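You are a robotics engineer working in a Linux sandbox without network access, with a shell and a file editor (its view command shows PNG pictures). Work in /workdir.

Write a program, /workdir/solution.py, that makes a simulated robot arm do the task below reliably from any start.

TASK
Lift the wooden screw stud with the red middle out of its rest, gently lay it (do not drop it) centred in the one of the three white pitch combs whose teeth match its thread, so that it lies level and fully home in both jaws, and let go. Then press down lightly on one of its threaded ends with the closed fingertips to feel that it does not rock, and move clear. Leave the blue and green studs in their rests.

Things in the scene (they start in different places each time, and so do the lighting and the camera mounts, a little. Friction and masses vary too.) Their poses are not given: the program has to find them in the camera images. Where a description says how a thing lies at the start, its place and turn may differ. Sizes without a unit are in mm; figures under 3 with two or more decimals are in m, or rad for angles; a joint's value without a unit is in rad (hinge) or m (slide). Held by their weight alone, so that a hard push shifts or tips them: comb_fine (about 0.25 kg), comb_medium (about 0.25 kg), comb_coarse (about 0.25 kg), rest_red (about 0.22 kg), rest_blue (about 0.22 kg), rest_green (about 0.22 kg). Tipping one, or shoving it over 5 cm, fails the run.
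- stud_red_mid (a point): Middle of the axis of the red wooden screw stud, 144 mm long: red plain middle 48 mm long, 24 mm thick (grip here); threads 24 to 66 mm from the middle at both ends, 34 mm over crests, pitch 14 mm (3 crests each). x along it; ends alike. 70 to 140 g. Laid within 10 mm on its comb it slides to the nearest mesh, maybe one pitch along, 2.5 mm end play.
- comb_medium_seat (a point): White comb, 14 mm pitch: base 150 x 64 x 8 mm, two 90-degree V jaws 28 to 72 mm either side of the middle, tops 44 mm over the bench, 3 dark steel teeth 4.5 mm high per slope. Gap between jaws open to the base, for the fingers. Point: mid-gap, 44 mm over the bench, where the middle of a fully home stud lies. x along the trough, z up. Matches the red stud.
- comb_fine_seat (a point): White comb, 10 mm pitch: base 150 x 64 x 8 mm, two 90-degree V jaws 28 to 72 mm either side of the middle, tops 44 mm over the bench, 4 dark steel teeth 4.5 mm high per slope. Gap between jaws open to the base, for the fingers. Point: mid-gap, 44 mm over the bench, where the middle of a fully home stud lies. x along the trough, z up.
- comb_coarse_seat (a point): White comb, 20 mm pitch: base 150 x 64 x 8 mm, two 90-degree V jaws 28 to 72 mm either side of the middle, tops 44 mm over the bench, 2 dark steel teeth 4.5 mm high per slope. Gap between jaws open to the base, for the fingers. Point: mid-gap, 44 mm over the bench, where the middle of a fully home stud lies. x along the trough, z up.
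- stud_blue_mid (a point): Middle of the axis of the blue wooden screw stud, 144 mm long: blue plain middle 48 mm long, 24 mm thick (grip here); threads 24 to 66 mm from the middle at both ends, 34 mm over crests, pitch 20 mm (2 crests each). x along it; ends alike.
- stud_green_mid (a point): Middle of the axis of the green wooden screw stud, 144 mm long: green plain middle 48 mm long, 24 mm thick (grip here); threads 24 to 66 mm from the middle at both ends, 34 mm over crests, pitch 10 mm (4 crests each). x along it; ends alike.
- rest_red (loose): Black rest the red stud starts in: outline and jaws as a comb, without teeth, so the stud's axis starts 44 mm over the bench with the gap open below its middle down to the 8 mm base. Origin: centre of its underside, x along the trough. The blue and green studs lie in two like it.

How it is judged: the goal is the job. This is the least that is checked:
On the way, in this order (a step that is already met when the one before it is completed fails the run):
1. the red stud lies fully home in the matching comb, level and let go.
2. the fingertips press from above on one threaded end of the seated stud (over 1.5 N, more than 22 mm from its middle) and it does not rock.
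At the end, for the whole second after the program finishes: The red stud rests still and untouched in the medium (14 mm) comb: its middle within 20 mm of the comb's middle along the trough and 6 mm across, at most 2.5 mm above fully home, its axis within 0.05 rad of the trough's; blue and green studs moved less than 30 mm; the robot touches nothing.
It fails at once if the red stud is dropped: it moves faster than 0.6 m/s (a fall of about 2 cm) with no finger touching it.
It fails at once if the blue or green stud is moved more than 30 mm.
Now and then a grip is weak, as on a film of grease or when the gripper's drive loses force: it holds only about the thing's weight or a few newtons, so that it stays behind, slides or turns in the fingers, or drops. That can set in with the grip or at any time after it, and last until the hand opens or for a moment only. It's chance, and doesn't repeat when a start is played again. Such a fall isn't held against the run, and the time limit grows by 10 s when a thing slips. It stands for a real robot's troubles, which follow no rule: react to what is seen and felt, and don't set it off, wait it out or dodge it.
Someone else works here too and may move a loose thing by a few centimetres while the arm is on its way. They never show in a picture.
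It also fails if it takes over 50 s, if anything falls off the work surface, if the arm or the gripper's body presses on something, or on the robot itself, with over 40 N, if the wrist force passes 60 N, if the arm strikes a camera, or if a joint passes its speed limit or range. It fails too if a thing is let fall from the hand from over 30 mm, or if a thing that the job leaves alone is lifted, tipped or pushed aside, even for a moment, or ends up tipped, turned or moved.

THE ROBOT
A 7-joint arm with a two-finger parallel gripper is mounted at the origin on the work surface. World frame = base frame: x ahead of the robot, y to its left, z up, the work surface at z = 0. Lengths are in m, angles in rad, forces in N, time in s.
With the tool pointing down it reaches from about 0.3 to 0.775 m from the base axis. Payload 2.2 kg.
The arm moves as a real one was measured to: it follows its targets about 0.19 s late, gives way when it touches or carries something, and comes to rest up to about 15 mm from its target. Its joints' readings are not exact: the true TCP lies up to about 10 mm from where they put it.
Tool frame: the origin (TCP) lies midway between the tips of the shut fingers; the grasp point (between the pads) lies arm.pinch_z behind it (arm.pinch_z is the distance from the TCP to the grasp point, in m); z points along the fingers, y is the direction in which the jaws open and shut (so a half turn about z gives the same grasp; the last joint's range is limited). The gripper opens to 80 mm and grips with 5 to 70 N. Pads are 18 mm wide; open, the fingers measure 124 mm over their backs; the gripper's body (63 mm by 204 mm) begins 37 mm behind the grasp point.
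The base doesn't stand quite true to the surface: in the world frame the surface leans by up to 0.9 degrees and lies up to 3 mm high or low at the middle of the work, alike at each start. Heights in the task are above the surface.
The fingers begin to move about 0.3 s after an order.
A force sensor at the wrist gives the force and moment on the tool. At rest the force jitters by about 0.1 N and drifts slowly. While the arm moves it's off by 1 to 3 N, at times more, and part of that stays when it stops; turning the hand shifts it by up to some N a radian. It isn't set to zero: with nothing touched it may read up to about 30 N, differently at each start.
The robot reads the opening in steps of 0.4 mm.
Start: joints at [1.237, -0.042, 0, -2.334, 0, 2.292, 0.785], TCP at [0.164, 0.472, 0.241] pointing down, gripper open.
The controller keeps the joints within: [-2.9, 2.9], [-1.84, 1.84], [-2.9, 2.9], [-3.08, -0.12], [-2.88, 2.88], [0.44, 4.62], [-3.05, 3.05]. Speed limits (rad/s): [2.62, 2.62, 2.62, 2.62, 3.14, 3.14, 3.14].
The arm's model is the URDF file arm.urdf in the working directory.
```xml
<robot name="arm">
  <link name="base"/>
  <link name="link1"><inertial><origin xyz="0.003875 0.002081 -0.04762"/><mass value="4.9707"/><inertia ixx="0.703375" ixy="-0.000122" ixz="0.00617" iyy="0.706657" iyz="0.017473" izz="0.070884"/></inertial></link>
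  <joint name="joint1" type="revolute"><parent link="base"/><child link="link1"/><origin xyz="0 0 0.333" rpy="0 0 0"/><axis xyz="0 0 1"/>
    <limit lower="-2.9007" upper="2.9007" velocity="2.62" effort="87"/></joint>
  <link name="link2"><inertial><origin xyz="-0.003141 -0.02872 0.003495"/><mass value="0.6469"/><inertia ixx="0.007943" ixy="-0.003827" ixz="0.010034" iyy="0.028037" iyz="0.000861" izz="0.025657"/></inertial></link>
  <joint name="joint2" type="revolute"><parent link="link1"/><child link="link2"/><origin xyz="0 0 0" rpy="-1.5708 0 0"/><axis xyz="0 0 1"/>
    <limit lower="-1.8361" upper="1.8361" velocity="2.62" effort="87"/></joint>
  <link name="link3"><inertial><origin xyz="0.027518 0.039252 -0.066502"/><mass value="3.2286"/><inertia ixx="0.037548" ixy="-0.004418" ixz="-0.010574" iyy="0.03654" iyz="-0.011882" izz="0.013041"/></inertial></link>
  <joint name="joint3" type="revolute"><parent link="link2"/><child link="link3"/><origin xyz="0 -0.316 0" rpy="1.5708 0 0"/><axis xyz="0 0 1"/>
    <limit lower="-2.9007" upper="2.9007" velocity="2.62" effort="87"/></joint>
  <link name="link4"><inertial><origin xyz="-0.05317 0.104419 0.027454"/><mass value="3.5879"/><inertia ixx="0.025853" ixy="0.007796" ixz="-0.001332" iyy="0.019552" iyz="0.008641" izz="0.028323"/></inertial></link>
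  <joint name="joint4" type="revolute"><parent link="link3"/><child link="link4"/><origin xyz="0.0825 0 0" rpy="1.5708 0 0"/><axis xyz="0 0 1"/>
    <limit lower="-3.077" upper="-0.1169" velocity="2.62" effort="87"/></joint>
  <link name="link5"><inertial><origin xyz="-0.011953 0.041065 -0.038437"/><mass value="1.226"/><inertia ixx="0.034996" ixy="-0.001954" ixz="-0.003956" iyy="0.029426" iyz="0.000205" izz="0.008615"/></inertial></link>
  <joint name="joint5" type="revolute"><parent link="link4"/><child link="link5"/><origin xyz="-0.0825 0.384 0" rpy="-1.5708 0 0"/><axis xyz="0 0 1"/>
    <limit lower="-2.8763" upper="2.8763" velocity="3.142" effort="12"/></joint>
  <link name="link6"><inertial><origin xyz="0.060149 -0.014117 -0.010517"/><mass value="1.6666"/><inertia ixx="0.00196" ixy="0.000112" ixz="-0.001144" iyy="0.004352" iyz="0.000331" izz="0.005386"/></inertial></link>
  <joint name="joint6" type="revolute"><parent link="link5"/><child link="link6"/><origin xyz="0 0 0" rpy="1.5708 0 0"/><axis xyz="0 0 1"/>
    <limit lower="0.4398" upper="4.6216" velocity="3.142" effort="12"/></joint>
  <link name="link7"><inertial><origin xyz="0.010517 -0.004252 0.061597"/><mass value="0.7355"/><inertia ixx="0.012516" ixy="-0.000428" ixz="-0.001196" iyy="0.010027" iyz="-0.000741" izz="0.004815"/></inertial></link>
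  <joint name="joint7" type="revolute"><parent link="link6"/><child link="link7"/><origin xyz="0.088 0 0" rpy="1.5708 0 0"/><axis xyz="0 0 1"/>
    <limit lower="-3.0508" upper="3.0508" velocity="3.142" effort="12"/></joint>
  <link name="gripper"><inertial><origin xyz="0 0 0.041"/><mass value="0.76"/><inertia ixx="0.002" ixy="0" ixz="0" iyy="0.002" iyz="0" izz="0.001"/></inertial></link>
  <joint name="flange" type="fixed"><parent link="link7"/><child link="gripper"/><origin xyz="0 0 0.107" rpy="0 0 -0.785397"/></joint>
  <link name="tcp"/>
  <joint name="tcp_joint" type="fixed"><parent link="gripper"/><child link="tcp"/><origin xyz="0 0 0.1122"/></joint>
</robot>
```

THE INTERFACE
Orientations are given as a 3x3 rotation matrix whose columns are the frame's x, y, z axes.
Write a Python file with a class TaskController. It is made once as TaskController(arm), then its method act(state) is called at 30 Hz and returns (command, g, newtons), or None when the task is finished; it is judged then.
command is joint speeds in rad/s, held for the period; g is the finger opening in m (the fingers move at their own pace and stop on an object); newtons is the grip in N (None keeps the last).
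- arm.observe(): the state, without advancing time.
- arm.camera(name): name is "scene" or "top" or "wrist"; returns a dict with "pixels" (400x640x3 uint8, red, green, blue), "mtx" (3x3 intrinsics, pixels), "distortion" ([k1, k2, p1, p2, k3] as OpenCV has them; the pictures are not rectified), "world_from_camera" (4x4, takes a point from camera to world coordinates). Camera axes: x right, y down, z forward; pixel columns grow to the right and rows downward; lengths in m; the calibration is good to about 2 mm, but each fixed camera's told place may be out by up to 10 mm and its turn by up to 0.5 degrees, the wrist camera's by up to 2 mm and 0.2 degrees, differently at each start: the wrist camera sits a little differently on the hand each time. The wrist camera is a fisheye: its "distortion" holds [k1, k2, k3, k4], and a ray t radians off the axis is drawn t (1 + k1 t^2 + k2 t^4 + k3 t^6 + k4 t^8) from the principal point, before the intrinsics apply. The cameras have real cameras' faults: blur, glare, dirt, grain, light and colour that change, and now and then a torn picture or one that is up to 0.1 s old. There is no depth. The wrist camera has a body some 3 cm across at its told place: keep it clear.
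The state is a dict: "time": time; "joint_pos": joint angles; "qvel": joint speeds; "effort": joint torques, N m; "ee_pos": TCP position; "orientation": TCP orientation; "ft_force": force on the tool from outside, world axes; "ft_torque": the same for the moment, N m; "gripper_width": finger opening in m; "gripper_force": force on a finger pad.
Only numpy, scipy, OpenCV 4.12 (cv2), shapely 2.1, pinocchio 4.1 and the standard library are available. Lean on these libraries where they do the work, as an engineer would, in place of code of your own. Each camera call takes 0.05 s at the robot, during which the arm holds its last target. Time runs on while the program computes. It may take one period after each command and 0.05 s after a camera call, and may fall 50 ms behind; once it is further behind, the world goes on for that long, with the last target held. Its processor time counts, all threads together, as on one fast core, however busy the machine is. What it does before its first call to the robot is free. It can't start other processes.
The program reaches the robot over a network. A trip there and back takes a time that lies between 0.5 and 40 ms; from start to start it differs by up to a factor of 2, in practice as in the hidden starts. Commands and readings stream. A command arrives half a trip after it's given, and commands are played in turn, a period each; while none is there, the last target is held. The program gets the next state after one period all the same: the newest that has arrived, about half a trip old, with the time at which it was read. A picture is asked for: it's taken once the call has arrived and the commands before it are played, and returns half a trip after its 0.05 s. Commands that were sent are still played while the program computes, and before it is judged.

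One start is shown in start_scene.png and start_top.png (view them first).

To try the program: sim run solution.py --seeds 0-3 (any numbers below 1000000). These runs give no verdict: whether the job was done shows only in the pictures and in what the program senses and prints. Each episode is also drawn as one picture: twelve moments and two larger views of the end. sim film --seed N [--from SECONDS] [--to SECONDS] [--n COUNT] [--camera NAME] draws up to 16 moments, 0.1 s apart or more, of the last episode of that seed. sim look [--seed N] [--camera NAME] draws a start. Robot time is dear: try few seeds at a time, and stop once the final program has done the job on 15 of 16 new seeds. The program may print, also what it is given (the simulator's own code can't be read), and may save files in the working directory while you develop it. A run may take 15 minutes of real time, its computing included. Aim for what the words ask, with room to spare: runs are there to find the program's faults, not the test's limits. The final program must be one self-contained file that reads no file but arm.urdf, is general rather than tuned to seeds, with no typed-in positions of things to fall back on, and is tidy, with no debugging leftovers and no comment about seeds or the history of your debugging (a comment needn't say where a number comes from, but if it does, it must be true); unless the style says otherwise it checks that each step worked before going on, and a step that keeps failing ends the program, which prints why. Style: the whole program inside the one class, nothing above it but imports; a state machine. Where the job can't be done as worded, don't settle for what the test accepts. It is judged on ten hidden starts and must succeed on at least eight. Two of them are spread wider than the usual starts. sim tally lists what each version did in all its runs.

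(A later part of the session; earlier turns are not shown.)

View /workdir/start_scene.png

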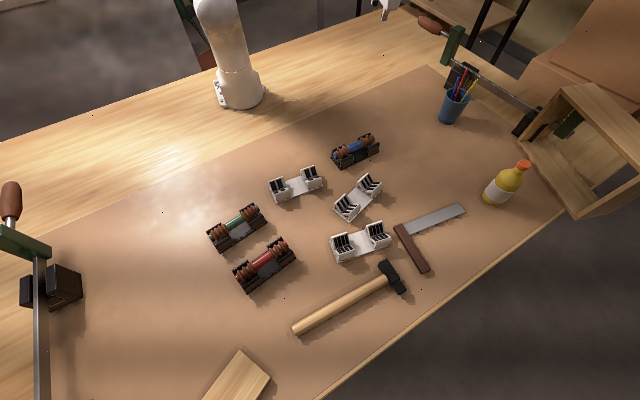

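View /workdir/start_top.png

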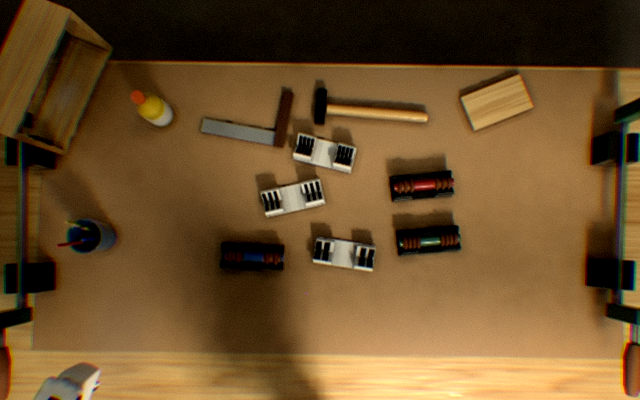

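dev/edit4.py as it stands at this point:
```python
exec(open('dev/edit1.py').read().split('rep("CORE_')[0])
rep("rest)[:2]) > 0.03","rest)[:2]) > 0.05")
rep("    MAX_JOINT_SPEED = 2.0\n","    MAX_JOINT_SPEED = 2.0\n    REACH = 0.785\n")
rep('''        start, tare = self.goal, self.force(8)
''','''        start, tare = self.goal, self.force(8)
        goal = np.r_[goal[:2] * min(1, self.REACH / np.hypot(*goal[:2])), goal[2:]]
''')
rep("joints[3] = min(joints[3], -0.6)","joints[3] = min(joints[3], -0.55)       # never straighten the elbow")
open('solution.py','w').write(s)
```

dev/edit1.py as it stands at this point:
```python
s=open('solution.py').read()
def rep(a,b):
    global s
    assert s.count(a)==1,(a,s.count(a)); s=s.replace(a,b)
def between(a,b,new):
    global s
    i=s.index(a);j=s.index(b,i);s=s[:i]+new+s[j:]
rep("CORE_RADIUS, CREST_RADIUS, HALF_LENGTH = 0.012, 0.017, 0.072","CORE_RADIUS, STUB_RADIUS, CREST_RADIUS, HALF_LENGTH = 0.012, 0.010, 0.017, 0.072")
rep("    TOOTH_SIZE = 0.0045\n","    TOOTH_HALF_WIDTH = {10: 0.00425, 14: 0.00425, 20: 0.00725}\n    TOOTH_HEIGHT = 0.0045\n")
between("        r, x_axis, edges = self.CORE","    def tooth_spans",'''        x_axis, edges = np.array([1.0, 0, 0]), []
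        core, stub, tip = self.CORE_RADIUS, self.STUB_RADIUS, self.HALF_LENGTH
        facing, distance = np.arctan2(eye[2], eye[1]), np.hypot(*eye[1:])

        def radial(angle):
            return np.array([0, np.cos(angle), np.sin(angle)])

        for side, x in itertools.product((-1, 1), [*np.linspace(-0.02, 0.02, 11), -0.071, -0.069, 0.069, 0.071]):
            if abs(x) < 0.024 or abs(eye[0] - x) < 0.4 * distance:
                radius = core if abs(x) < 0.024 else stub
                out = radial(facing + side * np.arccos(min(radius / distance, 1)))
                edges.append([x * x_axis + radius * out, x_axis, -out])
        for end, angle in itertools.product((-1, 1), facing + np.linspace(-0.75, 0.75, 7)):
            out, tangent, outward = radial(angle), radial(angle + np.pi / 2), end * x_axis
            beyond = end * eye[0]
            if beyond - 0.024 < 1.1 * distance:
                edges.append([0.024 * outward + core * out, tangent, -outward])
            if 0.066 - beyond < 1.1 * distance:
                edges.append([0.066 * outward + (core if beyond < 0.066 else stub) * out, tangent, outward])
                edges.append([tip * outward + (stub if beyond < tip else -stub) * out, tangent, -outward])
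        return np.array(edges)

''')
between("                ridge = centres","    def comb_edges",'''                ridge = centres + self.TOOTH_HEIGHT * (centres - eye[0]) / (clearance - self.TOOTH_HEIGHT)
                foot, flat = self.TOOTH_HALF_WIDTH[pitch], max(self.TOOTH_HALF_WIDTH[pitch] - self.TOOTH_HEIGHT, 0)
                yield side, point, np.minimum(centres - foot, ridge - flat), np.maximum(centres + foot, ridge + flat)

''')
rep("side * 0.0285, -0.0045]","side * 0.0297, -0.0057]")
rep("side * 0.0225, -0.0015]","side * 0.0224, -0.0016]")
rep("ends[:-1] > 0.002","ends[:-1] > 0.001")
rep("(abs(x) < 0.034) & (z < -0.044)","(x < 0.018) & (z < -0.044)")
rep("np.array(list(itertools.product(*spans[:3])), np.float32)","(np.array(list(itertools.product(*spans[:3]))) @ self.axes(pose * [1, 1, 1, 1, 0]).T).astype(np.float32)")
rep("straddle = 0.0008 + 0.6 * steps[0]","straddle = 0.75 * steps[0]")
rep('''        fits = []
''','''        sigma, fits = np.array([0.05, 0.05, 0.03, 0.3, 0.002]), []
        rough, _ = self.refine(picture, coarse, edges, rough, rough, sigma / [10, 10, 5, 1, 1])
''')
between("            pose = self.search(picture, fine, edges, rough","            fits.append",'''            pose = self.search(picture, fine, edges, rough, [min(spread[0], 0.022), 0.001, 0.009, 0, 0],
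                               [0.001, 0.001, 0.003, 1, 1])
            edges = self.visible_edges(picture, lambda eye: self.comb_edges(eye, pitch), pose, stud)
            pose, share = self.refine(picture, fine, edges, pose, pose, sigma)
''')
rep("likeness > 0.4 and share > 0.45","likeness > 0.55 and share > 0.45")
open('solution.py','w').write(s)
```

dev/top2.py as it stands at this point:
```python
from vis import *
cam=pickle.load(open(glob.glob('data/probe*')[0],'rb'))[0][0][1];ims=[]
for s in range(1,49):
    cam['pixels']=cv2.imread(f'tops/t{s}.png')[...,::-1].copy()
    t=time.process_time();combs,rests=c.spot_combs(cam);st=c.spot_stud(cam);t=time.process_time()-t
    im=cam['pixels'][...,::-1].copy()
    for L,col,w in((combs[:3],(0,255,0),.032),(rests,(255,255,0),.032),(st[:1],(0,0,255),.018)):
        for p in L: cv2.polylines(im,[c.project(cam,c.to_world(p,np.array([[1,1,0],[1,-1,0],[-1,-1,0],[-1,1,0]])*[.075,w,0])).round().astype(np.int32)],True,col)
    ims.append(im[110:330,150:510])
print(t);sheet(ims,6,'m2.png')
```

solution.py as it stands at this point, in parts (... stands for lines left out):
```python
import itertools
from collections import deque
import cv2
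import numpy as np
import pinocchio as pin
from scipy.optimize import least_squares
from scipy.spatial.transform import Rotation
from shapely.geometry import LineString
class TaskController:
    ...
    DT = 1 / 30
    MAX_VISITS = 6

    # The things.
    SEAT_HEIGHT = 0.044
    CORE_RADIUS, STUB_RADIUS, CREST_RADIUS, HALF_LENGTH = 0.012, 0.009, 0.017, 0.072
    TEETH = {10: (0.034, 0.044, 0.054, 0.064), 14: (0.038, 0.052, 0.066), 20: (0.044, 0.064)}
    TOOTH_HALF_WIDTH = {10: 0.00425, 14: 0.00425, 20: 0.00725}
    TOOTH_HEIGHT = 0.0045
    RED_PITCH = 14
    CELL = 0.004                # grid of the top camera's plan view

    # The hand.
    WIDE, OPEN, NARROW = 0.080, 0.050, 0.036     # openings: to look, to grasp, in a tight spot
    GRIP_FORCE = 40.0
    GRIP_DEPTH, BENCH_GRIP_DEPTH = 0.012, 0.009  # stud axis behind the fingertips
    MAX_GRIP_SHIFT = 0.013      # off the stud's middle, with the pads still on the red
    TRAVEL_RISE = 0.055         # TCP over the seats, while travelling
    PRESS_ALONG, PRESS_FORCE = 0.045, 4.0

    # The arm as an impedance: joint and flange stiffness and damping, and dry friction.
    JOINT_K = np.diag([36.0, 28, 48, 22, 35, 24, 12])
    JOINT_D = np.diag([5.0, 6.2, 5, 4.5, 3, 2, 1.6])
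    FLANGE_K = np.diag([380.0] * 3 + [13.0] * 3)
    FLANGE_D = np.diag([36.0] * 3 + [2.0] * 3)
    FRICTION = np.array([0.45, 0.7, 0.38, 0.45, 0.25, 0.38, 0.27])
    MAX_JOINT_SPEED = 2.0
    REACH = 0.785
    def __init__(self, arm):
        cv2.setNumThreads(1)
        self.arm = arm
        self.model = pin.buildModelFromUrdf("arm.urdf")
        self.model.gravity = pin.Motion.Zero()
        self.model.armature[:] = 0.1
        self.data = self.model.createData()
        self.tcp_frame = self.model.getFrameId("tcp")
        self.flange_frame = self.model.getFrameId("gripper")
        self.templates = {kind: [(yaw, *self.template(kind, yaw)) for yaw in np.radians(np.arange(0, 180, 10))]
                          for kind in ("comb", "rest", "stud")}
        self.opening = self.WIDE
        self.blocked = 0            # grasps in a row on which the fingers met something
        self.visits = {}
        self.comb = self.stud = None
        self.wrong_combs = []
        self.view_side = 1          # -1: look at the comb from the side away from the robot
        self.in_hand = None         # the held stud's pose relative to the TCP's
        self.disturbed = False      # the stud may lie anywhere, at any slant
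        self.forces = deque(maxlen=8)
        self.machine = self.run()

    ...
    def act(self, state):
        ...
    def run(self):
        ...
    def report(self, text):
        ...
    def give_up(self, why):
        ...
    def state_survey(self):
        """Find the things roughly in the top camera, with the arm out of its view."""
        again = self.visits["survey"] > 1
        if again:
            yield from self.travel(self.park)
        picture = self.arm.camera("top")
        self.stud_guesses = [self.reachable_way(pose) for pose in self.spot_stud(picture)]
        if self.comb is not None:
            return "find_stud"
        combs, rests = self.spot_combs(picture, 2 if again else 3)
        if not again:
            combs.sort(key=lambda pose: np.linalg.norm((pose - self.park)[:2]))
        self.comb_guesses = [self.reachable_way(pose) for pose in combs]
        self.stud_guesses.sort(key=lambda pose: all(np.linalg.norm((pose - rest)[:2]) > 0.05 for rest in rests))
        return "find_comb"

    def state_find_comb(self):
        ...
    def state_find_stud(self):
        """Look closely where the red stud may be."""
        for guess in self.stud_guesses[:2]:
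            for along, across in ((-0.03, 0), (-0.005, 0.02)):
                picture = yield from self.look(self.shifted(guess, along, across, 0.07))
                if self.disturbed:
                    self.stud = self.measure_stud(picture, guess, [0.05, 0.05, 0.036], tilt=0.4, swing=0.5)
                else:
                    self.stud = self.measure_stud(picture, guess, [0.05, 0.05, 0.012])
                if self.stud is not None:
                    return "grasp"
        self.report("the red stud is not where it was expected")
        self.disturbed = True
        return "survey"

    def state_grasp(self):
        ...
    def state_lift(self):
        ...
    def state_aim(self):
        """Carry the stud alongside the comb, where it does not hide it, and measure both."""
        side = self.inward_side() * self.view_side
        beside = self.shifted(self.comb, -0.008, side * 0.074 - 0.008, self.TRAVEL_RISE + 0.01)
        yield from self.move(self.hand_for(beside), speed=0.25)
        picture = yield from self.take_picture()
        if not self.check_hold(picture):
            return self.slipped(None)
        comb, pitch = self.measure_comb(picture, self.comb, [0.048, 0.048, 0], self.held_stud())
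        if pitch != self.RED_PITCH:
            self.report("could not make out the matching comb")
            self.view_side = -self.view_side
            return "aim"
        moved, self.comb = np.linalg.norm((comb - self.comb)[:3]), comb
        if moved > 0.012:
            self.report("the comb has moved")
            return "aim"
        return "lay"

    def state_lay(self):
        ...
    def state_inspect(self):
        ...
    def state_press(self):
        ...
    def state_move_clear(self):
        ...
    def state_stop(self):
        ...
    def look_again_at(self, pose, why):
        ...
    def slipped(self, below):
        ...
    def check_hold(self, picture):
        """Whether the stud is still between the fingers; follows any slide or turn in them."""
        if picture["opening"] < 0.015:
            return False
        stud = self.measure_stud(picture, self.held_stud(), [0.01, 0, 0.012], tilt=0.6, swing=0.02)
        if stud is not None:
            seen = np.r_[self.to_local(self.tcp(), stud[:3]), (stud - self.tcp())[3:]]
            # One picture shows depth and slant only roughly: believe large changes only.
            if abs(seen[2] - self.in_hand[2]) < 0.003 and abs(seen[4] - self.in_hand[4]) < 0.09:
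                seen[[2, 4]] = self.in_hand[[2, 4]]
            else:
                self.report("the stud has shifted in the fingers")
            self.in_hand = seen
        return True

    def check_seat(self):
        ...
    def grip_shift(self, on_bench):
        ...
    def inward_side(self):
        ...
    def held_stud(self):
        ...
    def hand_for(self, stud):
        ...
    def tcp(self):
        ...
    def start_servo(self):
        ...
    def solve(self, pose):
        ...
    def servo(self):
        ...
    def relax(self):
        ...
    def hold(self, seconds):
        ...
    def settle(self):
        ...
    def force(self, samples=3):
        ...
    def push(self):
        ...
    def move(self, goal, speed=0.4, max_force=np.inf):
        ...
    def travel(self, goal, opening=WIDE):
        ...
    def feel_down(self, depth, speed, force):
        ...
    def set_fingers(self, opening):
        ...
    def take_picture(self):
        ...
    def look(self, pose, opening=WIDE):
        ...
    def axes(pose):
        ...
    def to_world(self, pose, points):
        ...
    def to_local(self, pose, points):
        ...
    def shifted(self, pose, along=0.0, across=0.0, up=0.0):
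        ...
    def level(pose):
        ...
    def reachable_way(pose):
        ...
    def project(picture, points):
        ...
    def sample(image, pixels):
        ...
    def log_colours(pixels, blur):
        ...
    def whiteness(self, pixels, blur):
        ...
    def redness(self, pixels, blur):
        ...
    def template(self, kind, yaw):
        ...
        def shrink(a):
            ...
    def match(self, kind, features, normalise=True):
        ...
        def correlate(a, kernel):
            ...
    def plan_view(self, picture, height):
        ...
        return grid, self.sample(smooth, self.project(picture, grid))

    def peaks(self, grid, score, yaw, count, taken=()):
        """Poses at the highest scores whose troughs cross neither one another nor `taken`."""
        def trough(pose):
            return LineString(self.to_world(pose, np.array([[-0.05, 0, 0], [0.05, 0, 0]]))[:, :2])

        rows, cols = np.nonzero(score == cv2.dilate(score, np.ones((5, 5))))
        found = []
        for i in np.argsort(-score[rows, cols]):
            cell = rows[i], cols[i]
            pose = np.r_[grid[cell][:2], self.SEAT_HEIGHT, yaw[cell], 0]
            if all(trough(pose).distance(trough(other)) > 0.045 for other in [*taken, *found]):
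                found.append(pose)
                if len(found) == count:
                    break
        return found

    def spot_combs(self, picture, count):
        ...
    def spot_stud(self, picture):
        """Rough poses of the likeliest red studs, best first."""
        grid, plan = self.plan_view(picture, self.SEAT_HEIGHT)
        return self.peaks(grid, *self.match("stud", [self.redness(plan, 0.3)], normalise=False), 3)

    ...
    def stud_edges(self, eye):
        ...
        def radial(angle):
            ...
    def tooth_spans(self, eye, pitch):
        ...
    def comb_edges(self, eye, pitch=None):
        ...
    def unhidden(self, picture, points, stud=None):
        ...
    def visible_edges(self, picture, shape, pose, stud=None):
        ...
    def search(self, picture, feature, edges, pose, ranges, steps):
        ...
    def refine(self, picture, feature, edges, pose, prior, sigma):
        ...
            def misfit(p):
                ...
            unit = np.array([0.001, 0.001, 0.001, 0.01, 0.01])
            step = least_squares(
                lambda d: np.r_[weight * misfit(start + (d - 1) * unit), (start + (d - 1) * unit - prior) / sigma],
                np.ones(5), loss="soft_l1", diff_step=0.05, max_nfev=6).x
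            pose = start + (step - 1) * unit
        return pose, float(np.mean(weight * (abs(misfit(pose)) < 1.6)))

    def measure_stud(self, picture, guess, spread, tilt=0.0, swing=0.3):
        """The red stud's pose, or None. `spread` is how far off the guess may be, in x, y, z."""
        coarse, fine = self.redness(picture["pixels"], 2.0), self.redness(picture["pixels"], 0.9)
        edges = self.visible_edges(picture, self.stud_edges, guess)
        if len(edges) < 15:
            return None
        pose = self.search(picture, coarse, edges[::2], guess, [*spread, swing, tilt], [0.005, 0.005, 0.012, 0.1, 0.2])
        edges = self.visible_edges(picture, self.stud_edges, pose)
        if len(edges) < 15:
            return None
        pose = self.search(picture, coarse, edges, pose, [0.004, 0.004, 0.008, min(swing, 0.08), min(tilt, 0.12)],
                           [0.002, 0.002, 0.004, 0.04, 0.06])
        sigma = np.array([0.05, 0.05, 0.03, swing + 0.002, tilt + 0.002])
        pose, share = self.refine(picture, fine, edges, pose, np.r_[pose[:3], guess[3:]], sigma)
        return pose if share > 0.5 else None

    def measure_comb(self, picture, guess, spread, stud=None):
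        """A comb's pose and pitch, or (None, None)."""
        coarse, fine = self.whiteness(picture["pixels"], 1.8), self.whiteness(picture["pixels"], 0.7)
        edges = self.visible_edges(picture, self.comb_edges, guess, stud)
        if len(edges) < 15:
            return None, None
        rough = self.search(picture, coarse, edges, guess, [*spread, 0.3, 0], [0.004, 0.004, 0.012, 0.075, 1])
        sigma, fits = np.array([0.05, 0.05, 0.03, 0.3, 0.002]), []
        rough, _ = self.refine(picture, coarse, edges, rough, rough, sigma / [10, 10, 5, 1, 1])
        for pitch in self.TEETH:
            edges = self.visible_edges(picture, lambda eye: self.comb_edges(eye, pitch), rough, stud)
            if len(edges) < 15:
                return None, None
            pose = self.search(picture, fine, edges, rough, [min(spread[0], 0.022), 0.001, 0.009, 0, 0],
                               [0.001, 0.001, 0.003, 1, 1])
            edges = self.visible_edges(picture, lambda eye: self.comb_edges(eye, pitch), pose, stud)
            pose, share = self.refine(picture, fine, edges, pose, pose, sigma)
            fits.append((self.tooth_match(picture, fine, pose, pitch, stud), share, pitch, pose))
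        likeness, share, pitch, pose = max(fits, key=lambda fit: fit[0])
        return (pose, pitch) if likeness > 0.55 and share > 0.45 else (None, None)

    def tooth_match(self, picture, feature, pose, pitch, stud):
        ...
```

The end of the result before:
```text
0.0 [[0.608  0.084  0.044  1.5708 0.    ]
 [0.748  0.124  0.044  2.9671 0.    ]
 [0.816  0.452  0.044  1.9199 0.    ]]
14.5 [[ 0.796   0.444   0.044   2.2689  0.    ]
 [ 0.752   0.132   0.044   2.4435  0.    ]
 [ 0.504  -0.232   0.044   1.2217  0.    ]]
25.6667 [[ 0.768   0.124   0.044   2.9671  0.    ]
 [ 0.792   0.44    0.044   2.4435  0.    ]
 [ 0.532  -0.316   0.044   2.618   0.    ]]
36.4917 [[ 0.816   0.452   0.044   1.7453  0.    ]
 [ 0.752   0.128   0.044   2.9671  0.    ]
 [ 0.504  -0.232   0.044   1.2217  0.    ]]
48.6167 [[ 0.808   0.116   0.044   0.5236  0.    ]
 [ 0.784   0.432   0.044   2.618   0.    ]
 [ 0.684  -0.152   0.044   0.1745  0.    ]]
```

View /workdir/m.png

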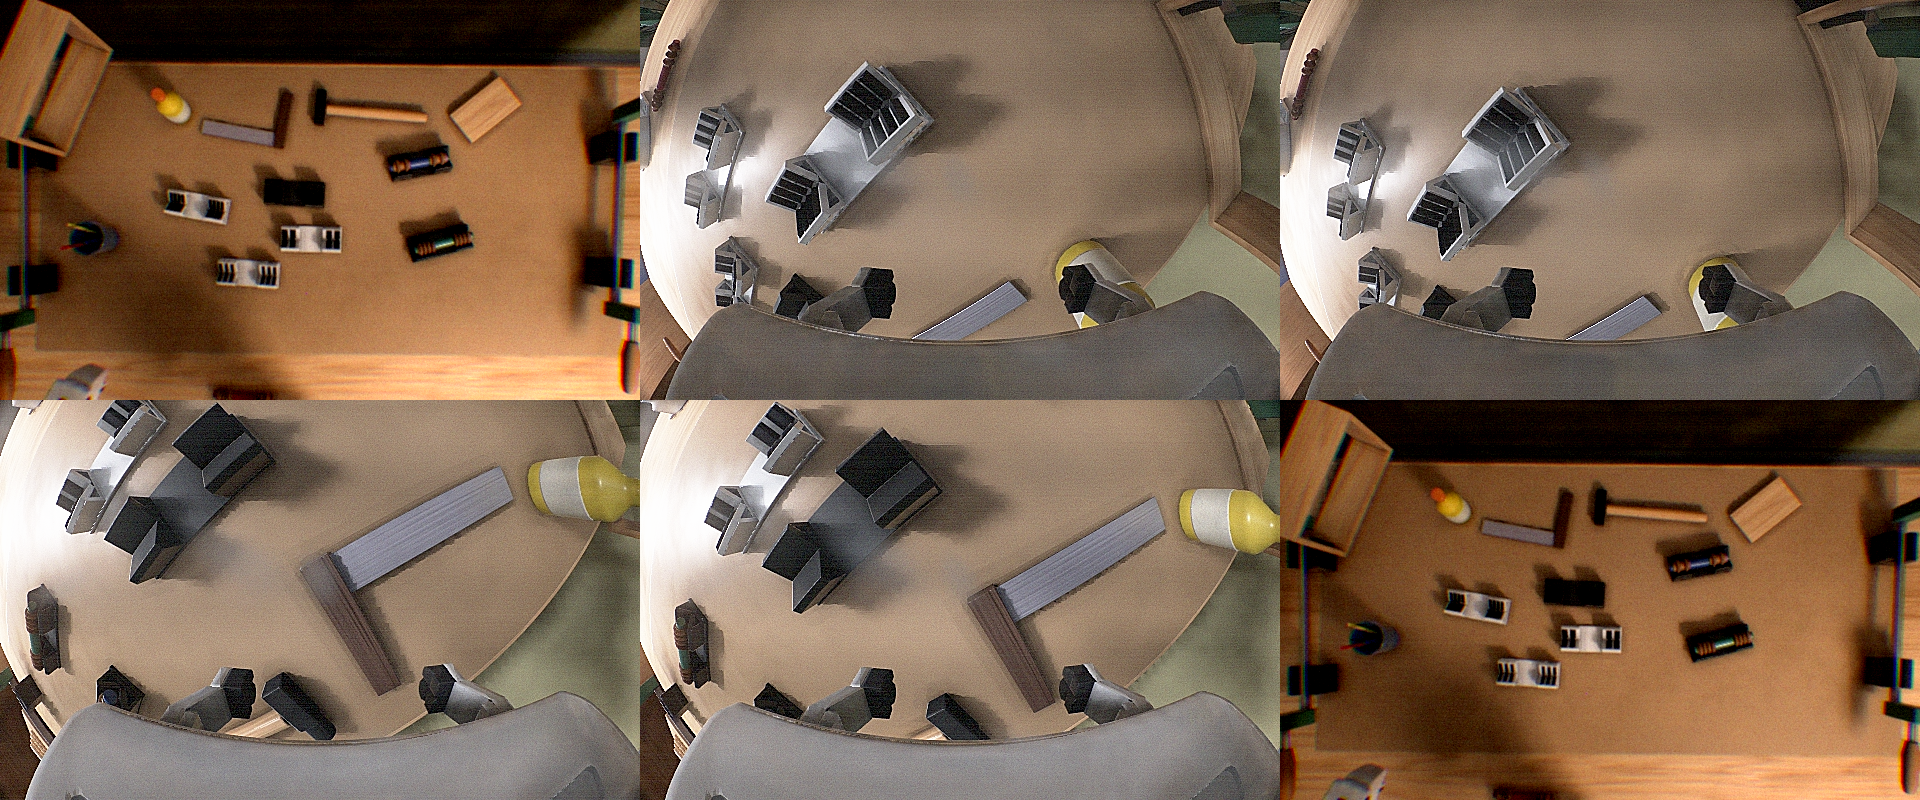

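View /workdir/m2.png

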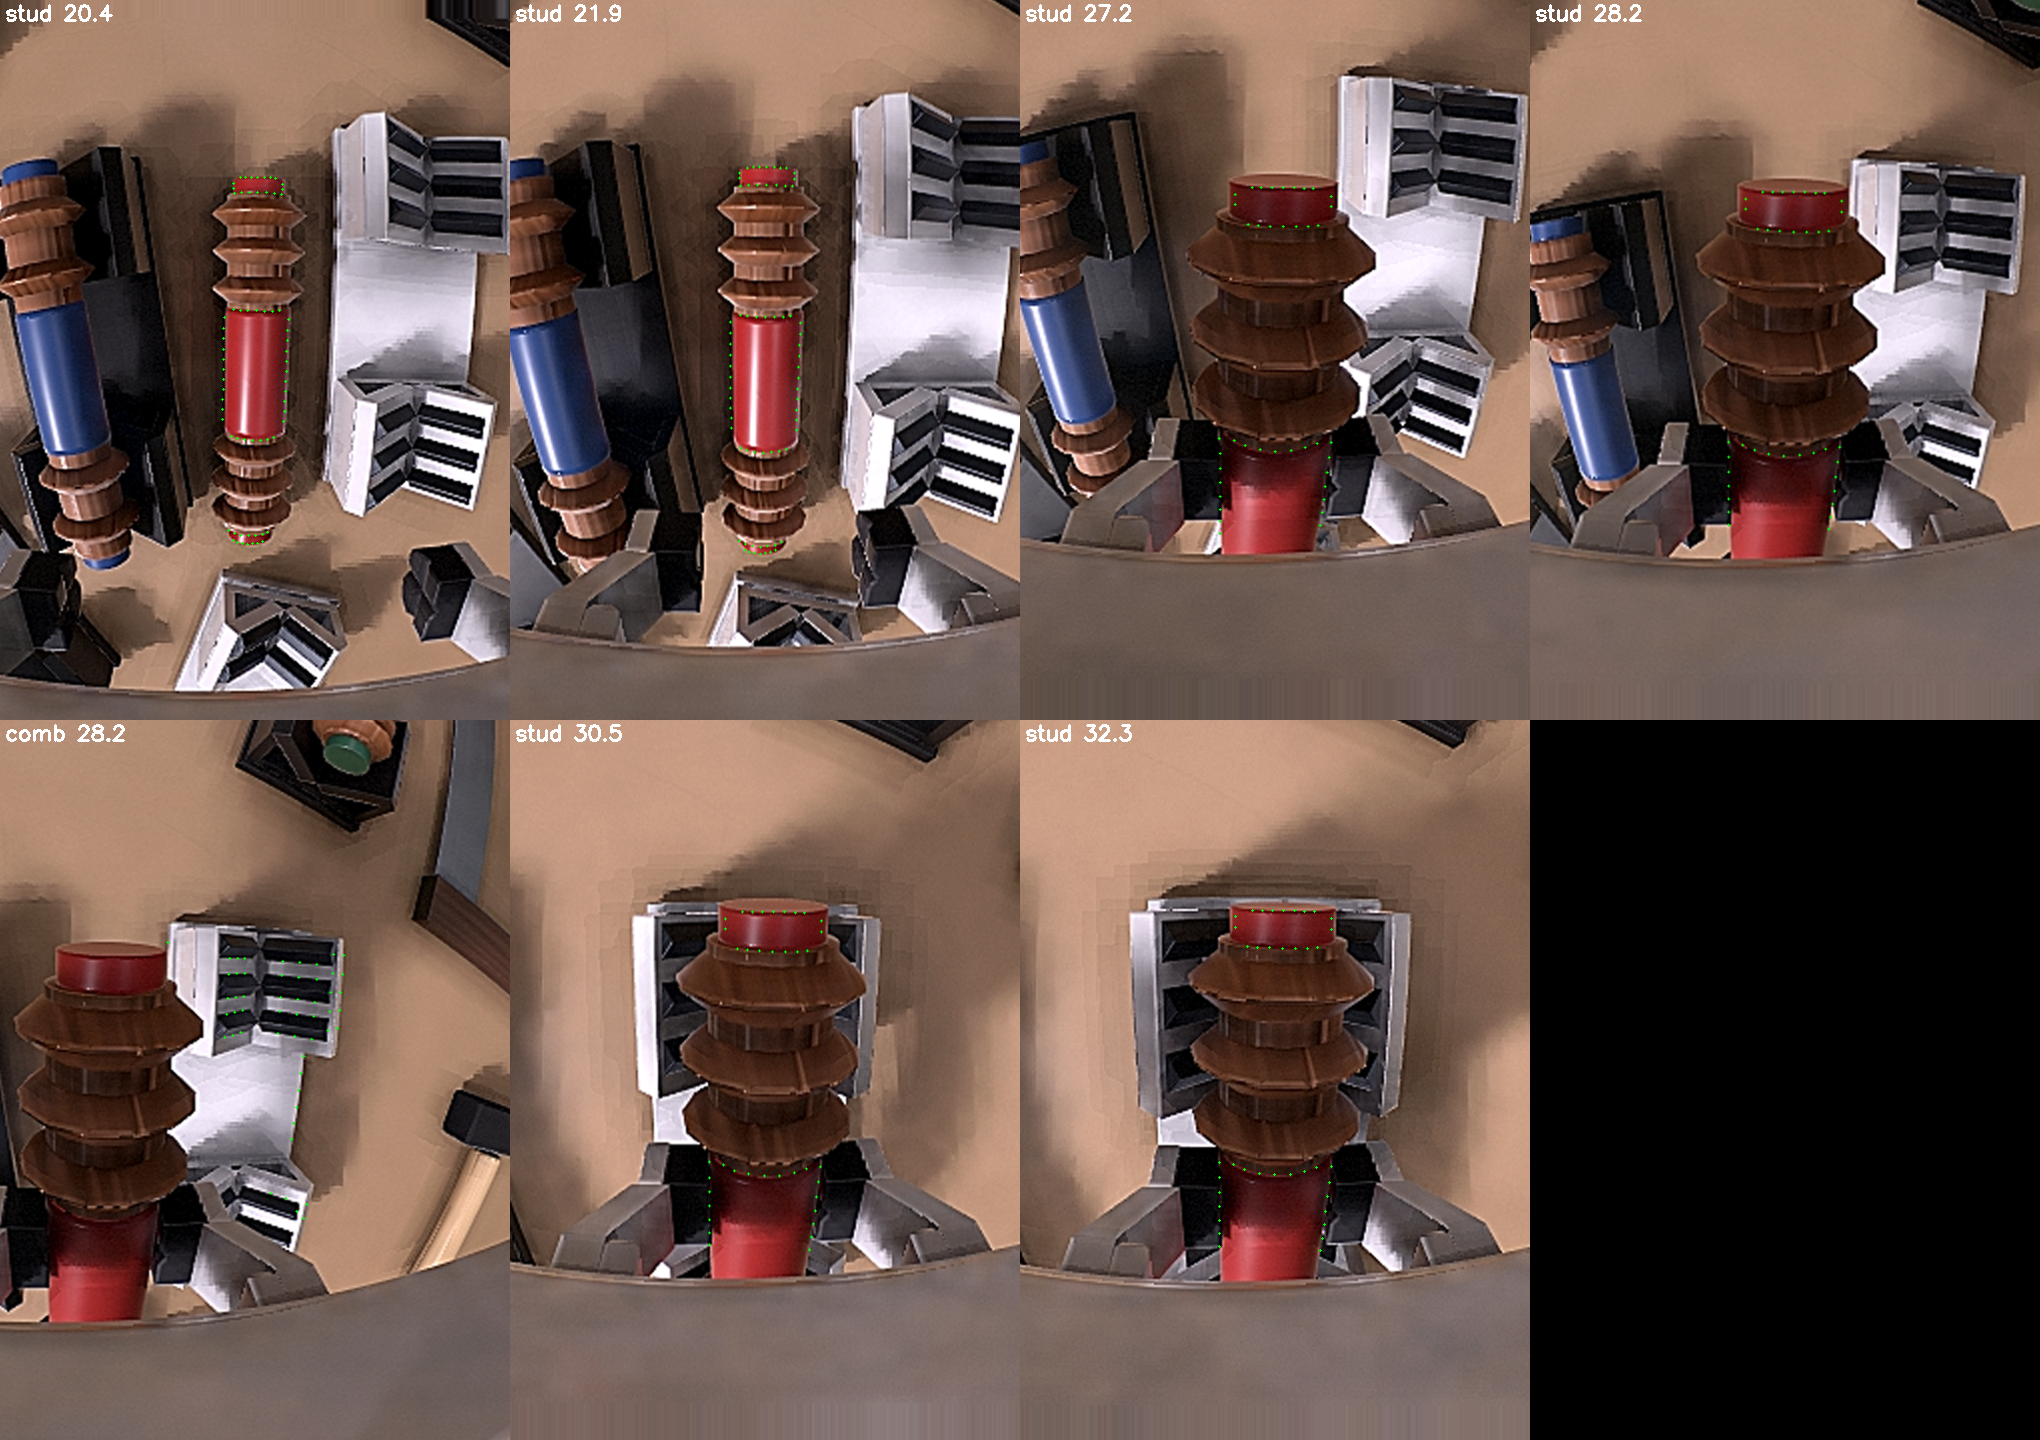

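```bash
cd /workdir; cat > dev/edit7.py <<'E'
exec(open('dev/edit1.py').read().split('rep("CORE_')[0])
rep('''        stud = self.measure_stud(picture, self.held_stud(), [0.01, 0, 0.012], tilt=0.6, swing=0.02)
''','''        stud = self.measure_stud(picture, self.held_stud(), [0, 0, 0], tilt=0.02, swing=0.02, min_share=0.75)
        if stud is None:
            stud = self.measure_stud(picture, self.held_stud(), [0.01, 0, 0.012], tilt=0.6, swing=0.02)
''')
rep("tilt=0.0, swing=0.3):","tilt=0.0, swing=0.3, min_share=0.5):")
rep('''`spread` is how far off the guess may be, in x, y, z."""''','''The guess may be off by `spread` (along, across, up),
        by `tilt` in pitch and by `swing` in yaw."""''')
between('''        edges = self.visible_edges(picture, self.stud_edges, guess)''','''    def measure_comb''','''        pose = guess
        for ranges, steps, stride in (
                ([*spread, swing, tilt], [0.005, 0.005, 0.012, 0.1, 0.2], 2),
                ([0.004, 0.004, 0.008, min(swing, 0.08), min(tilt, 0.12)], [0.002, 0.002, 0.004, 0.04, 0.06], 1)):
            edges = self.visible_edges(picture, self.stud_edges, pose)
            if len(edges) < self.MIN_EDGES:
                return None
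            pose = self.search(picture, coarse, edges[::stride], pose, ranges, steps)
        sigma = np.array([0.05, 0.05, 0.03, swing + 0.002, tilt + 0.002])
        for _ in range(2):      # which edges show depends on the pose
            edges = self.visible_edges(picture, self.stud_edges, pose)
            if len(edges) < self.MIN_EDGES:
                return None
            pose, share = self.refine(picture, fine, edges, pose, np.r_[pose[:3], guess[3:]], sigma)
        return pose if share > min_share else None

''')
s=s.replace("len(edges) < 15","len(edges) < self.MIN_EDGES")
rep('''pose, stud)
            pose, share = self.refine(picture, fine, edges, pose, pose, sigma)''','''pose, stud)
            if len(edges) < self.MIN_EDGES:
                return None, None
            pose, share = self.refine(picture, fine, edges, pose, pose, sigma)''')
rep("    RED_PITCH = 14\n    CELL = 0.004                # grid of the top camera's plan view\n","""    RED_PITCH = 14

    # The pictures.
    CELL = 0.004                # grid of the top camera's plan view
    MIN_STUD_SCORE = 1.0        # weaker red patches in it are not worth a closer look
    MIN_EDGES = 15              # edge points needed for a fit
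""")
rep('''        yield from self.move(self.hand_for(beside), speed=0.25)
''','''        way = self.to_local(self.held_stud(), beside[:3])
        sideways = abs(way[1]) / (np.linalg.norm(way) + 1e-6)       # a stud let fall would roll on that way
        yield from self.move(self.hand_for(beside), speed=0.15 / max(sideways, 0.6))
''')
rep('''        return self.peaks(grid, *self.match("stud", [self.redness(plan, 0.3)], normalise=False), 3)''','''        score, yaw = self.match("stud", [self.redness(plan, 0.3)], normalise=False)
        radius = np.hypot(grid[..., 0], grid[..., 1])
        return self.peaks(grid, score * (score > self.MIN_STUD_SCORE) * (radius < self.REACH + 0.01), yaw, 3)''')
rep("likeliest red studs, best","likeliest red studs within reach, best")
rep("np.nonzero(score == cv2.dilate(score, np.ones((5, 5))))","np.nonzero((score > 0) & (score == cv2.dilate(score, np.ones((5, 5)))))")
rep('''        again = self.visits["survey"] > 1
''','''        again = self.visits["survey"] > 1
        if self.fruitless_surveys == 3:
            return self.give_up("the matching comb is not found" if self.comb is None
                                else "the red stud is not found within reach")
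        self.fruitless_surveys += 1
''')
rep('''                if self.stud is not None:
''','''                if self.stud is not None:
                    self.fruitless_surveys = 0
''')
rep("        self.wrong_combs = []\n","        self.wrong_combs = []\n        self.fruitless_surveys = 0\n")
open('solution.py','w').write(s)
E
python3 dev/edit7.py; cat > dev/t4.py <<'E'
import sys;sys.path.insert(0,'.')
import numpy as np,cv2,pickle,glob
from solution import TaskController as TC
np.set_printoptions(precision=1,suppress=True,linewidth=170)
c=TC(None)
def sc(cam):
    grid,plan=c.plan_view(cam,.044);s,y=c.match('stud',[c.redness(plan,.3)],False);o=[]
    for p in c.spot_stud(cam): o.append(round(float(s.ravel()[np.linalg.norm(grid[...,:2]-p[:2],axis=2).argmin()]),1))
    return o
cam=pickle.load(open(glob.glob('data/probe*')[0],'rb'))[0][0][1];o=[]
for s in range(1,49):
    cam['pixels']=cv2.imread(f'tops/t{s}.png')[...,::-1].copy();o.append(sc(cam))
print(sorted(o))
for f in sorted(glob.glob('data/r_*')):
    calls,log=pickle.load(open(f,'rb'));print(f,[sc(a[0]) for k,t,a,kw,r in calls if k=='top'])
    for k,t,a,kw,r in calls:
        if k=='stud' and kw.get('tilt')==.6:
            r1=c.measure_stud(a[0],a[1],[0,0,0],tilt=.02,swing=.02,min_share=.75);r2=c.measure_stud(*a,**kw)
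            def g(r):
                if r is None: return None
                R=a[0]['orientation'];return np.r_[R.T@(r[:3]-a[0]['tcp']),r[4]+np.arcsin(R[2,0])]*1e3
            print('   %.1f'%t,g(a[1]),g(r1),g(r2))
E
python3 dev/t4.py
```

```text
[[5.1, 1.4, 1.3], [5.1, 5.0, 3.0], [5.3, 2.5, 2.2], [6.3, 4.2, 3.2], [6.4, 2.2, 1.7], [7.2, 3.0, 2.2], [7.2, 6.4, 4.9], [7.3, 6.9, 5.8], [7.7, 2.4, 2.3], [7.8, 5.2, 3.8], [8.0, 6.3, 6.1], [8.1, 6.2, 4.5], [8.2, 3.8, 3.7], [8.3, 4.5, 3.4], [8.5, 6.4, 4.7], [8.6, 6.2, 2.5], [8.7, 3.6, 1.8], [8.8, 6.8, 3.8], [9.0, 4.2, 3.9], [9.0, 4.7, 4.3], [9.0, 5.7, 4.2], [9.1, 2.4, 2.3], [9.1, 5.6, 5.3], [9.2, 6.6, 4.8], [9.4, 7.4, 5.1], [9.6, 8.7, 4.3], [9.6, 9.1, 3.4], [9.7, 4.1, 4.0], [9.7, 7.5, 7.4], [9.8, 5.2, 3.4], [9.9, 5.9, 4.4], [10.1, 7.4, 6.6], [10.6, 3.1, 3.1], [10.8, 5.1, 3.6], [10.9, 6.1, 5.6], [11.0, 4.2, 3.2], [11.1, 3.8, 3.5], [11.2, 7.9, 6.1], [11.8, 2.5, 2.4], [11.9, 7.1, 5.2], [12.0, 3.9, 2.8], [12.0, 5.2, 4.1], [12.1, 5.3, 3.7], [12.1, 5.8, 4.6], [12.5, 3.8, 2.9], [12.7, 6.3, 3.3], [12.8, 4.0, 3.6], [14.4, 8.5, 6.2]]
data/r_12e882.pkl [[8.7, 3.7, 1.8], [8.6, 3.3, 1.8]]
   12.7 [ -0.3   0.  -12.1   0.7] [  0.2   0.4  -7.2 -29.2] [  0.2   0.4  -7.  -34.9]
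   29.7 [-0.   0.  -9.3 -0.1] [  0.8   0.4  -9.5 -26.6] [  0.7   0.5  -9.2 -33. ]
   32.8 [ 1.1  0.6 -9.3 -0.1] [  0.7   0.4  -9.5 -27.3] [  0.8   0.4  -9.5 -28.6]
   34.8 [ 0.9  0.4 -9.3 -0.1] [  0.7   0.1  -9.2 -26.1] [  0.9   0.1  -8.8 -44.3]
   37.0 [ 0.8  0.2 -9.3 -0.1] [  0.8   0.4  -9.7 -10.7] [  1.    0.4  -9.3 -25.4]
data/r_14cb73.pkl [[12.4, 6.4, 3.1], [2.8, 2.7, 2.6], [4.7, 2.8, 2.8], [3.0, 2.9, 2.7], [4.9, 3.1, 3.0]]
   10.4 [ -0.5   0.  -12.    1.4] [  0.1   1.7 -11.1   1.8] [  0.1   1.7 -11.    1.4]
data/r_353ac2.pkl [[5.2, 1.5, 1.3]]
   10.9 [ -0.3   0.  -12.1   0.1] [  0.1   1.3 -12.6  29.4] [ -0.1   1.3 -13.3  52.9]
   13.7 [ -0.3   0.8 -15.8 133.8] [ -0.1   1.3 -13.1  39.6] [ -0.    1.2 -12.8  25. ]
   15.8 [ -0.4   1.  -14.4  86.8] [ -0.3   1.  -13.5  57.7] [ -0.2   1.3 -12.7  34.4]
   18.0 [ -0.6   1.1 -14.6  98.7] [ -0.1   1.3 -11.8 100.5] [ -0.1   1.3 -12.2 111.3]
data/r_514fb6.pkl [[5.2, 4.9, 4.9], [8.7, 3.9, 2.0]]
   12.7 [ -0.1   0.  -12.1  -0. ] [  0.3   1.2 -10.6 -10.9] [  0.4   1.2 -10.4 -18.8]
   27.2 [-13.2   0.   -7.1  -0.1] [-14.6   1.5  -8.5 106.9] [-14.5   1.5  -9.1 117.1]
   28.2 [-14.6   1.2  -8.2 104.4] [-14.7   1.   -7.8  97.7] [-14.7   1.1  -7.8  96. ]
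   30.5 [-14.7   1.   -8.2 104.4] [-14.5   1.   -8.1  99.1] [-14.6   1.   -7.9  97.2]
   32.3 [-14.6   1.   -8.2 104.4] [-13.7   0.8  -8.5 107.7] [-13.7   0.9  -8.5 108.2]
data/r_82118c.pkl [[9.3, 5.8, 5.3]]
   10.6 [ -0.5   0.  -12.1   1.5] [  0.    1.9 -13.   35. ] [ -0.2   1.8 -14.1  72.3]
   14.0 [ -0.1   1.8 -12.1   1.5] [  0.    1.8 -12.1   9. ] [ -0.3   1.8 -13.9  66.7]
   16.1 [ -0.2   1.9 -12.1   1.5] [ 0.2  4.1  5.2 30. ] [ 0.3  3.8  6.5 -2.3]
   18.5 [ 0.   4.1  4.6 53.5] [ 0.   3.3  6.  58.5] [ 0.1  3.1  6.8 35.6]
data/r_9f62dd.pkl [[9.8, 5.4, 3.4]]
   20.8 [  0.3   0.  -12.   -0.1] [  0.9   2.  -12.8 -10.3] [  1.    2.  -12.4 -22.2]
   23.7 [  1.2   1.8 -12.   -0.1] [  1.    1.9 -12.7 -15.1] [  1.2   1.9 -12.2 -29.7]
   25.9 [  1.2   1.8 -12.   -0.1] [  0.8   1.9 -12.8  -8.5] [  1.    1.9 -12.2 -28. ]
   28.0 [  1.    1.9 -12.   -0.1] [  1.    1.9 -12.7  -3.6] [  1.    1.9 -12.6  -6.8]
data/r_b5cad5.pkl [[8.0, 5.8, 4.4], [7.7, 4.9, 3.8]]
   12.9 [ -0.3   0.  -12.1   0.4] [  0.3   1.7 -11.6  -1.4] [  0.3   1.7 -11.6  -3.9]
   28.9 [-0.   0.  -9.1 -0.1] [  0.9   1.9 -10.1  -9.8] [  1.    1.8  -9.8 -19.8]
   30.4 [ 1.   1.8 -9.1 -0.1] [  1.    1.6  -9.7 -19. ] [  1.2   1.6  -9.4 -33.3]
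   32.5 [ 1.1  1.6 -9.1 -0.1] [  1.    1.5 -10.1  -9.3] [  1.1   1.5  -9.8 -18.5]
   34.7 [ 1.   1.5 -9.1 -0.1] [ 1.1  1.7 -9.7  0.9] [ 1.2  1.7 -9.6 -6. ]
data/r_f8a7a1.pkl [[12.0, 5.2, 3.6], [9.6, 6.8, 4.5]]
   13.0 [ -0.2   0.  -12.    0.7] [  0.3   0.7 -12.3  15.9] [  0.2   0.6 -12.8  35. ]
   37.6 [  0.3   0.  -10.6  -0.7] [  1.    0.4 -10.8  -2.9] [  1.2   0.4 -10.3 -20.9]
   38.9 [  1.2   0.5 -10.6  -0.7] [  1.    0.3 -10.7  -2.5] [  1.1   0.3 -10.6  -7.4]
   41.0 [  1.1   0.3 -10.6  -0.7] [  1.1   0.3 -11.    6.7] [  1.    0.2 -11.2  13.3]
   43.1 [  1.1   0.3 -10.6  -0.7] [  1.2   0.5 -10.8   4.6] [  1.2   0.5 -10.9  10.4]
```

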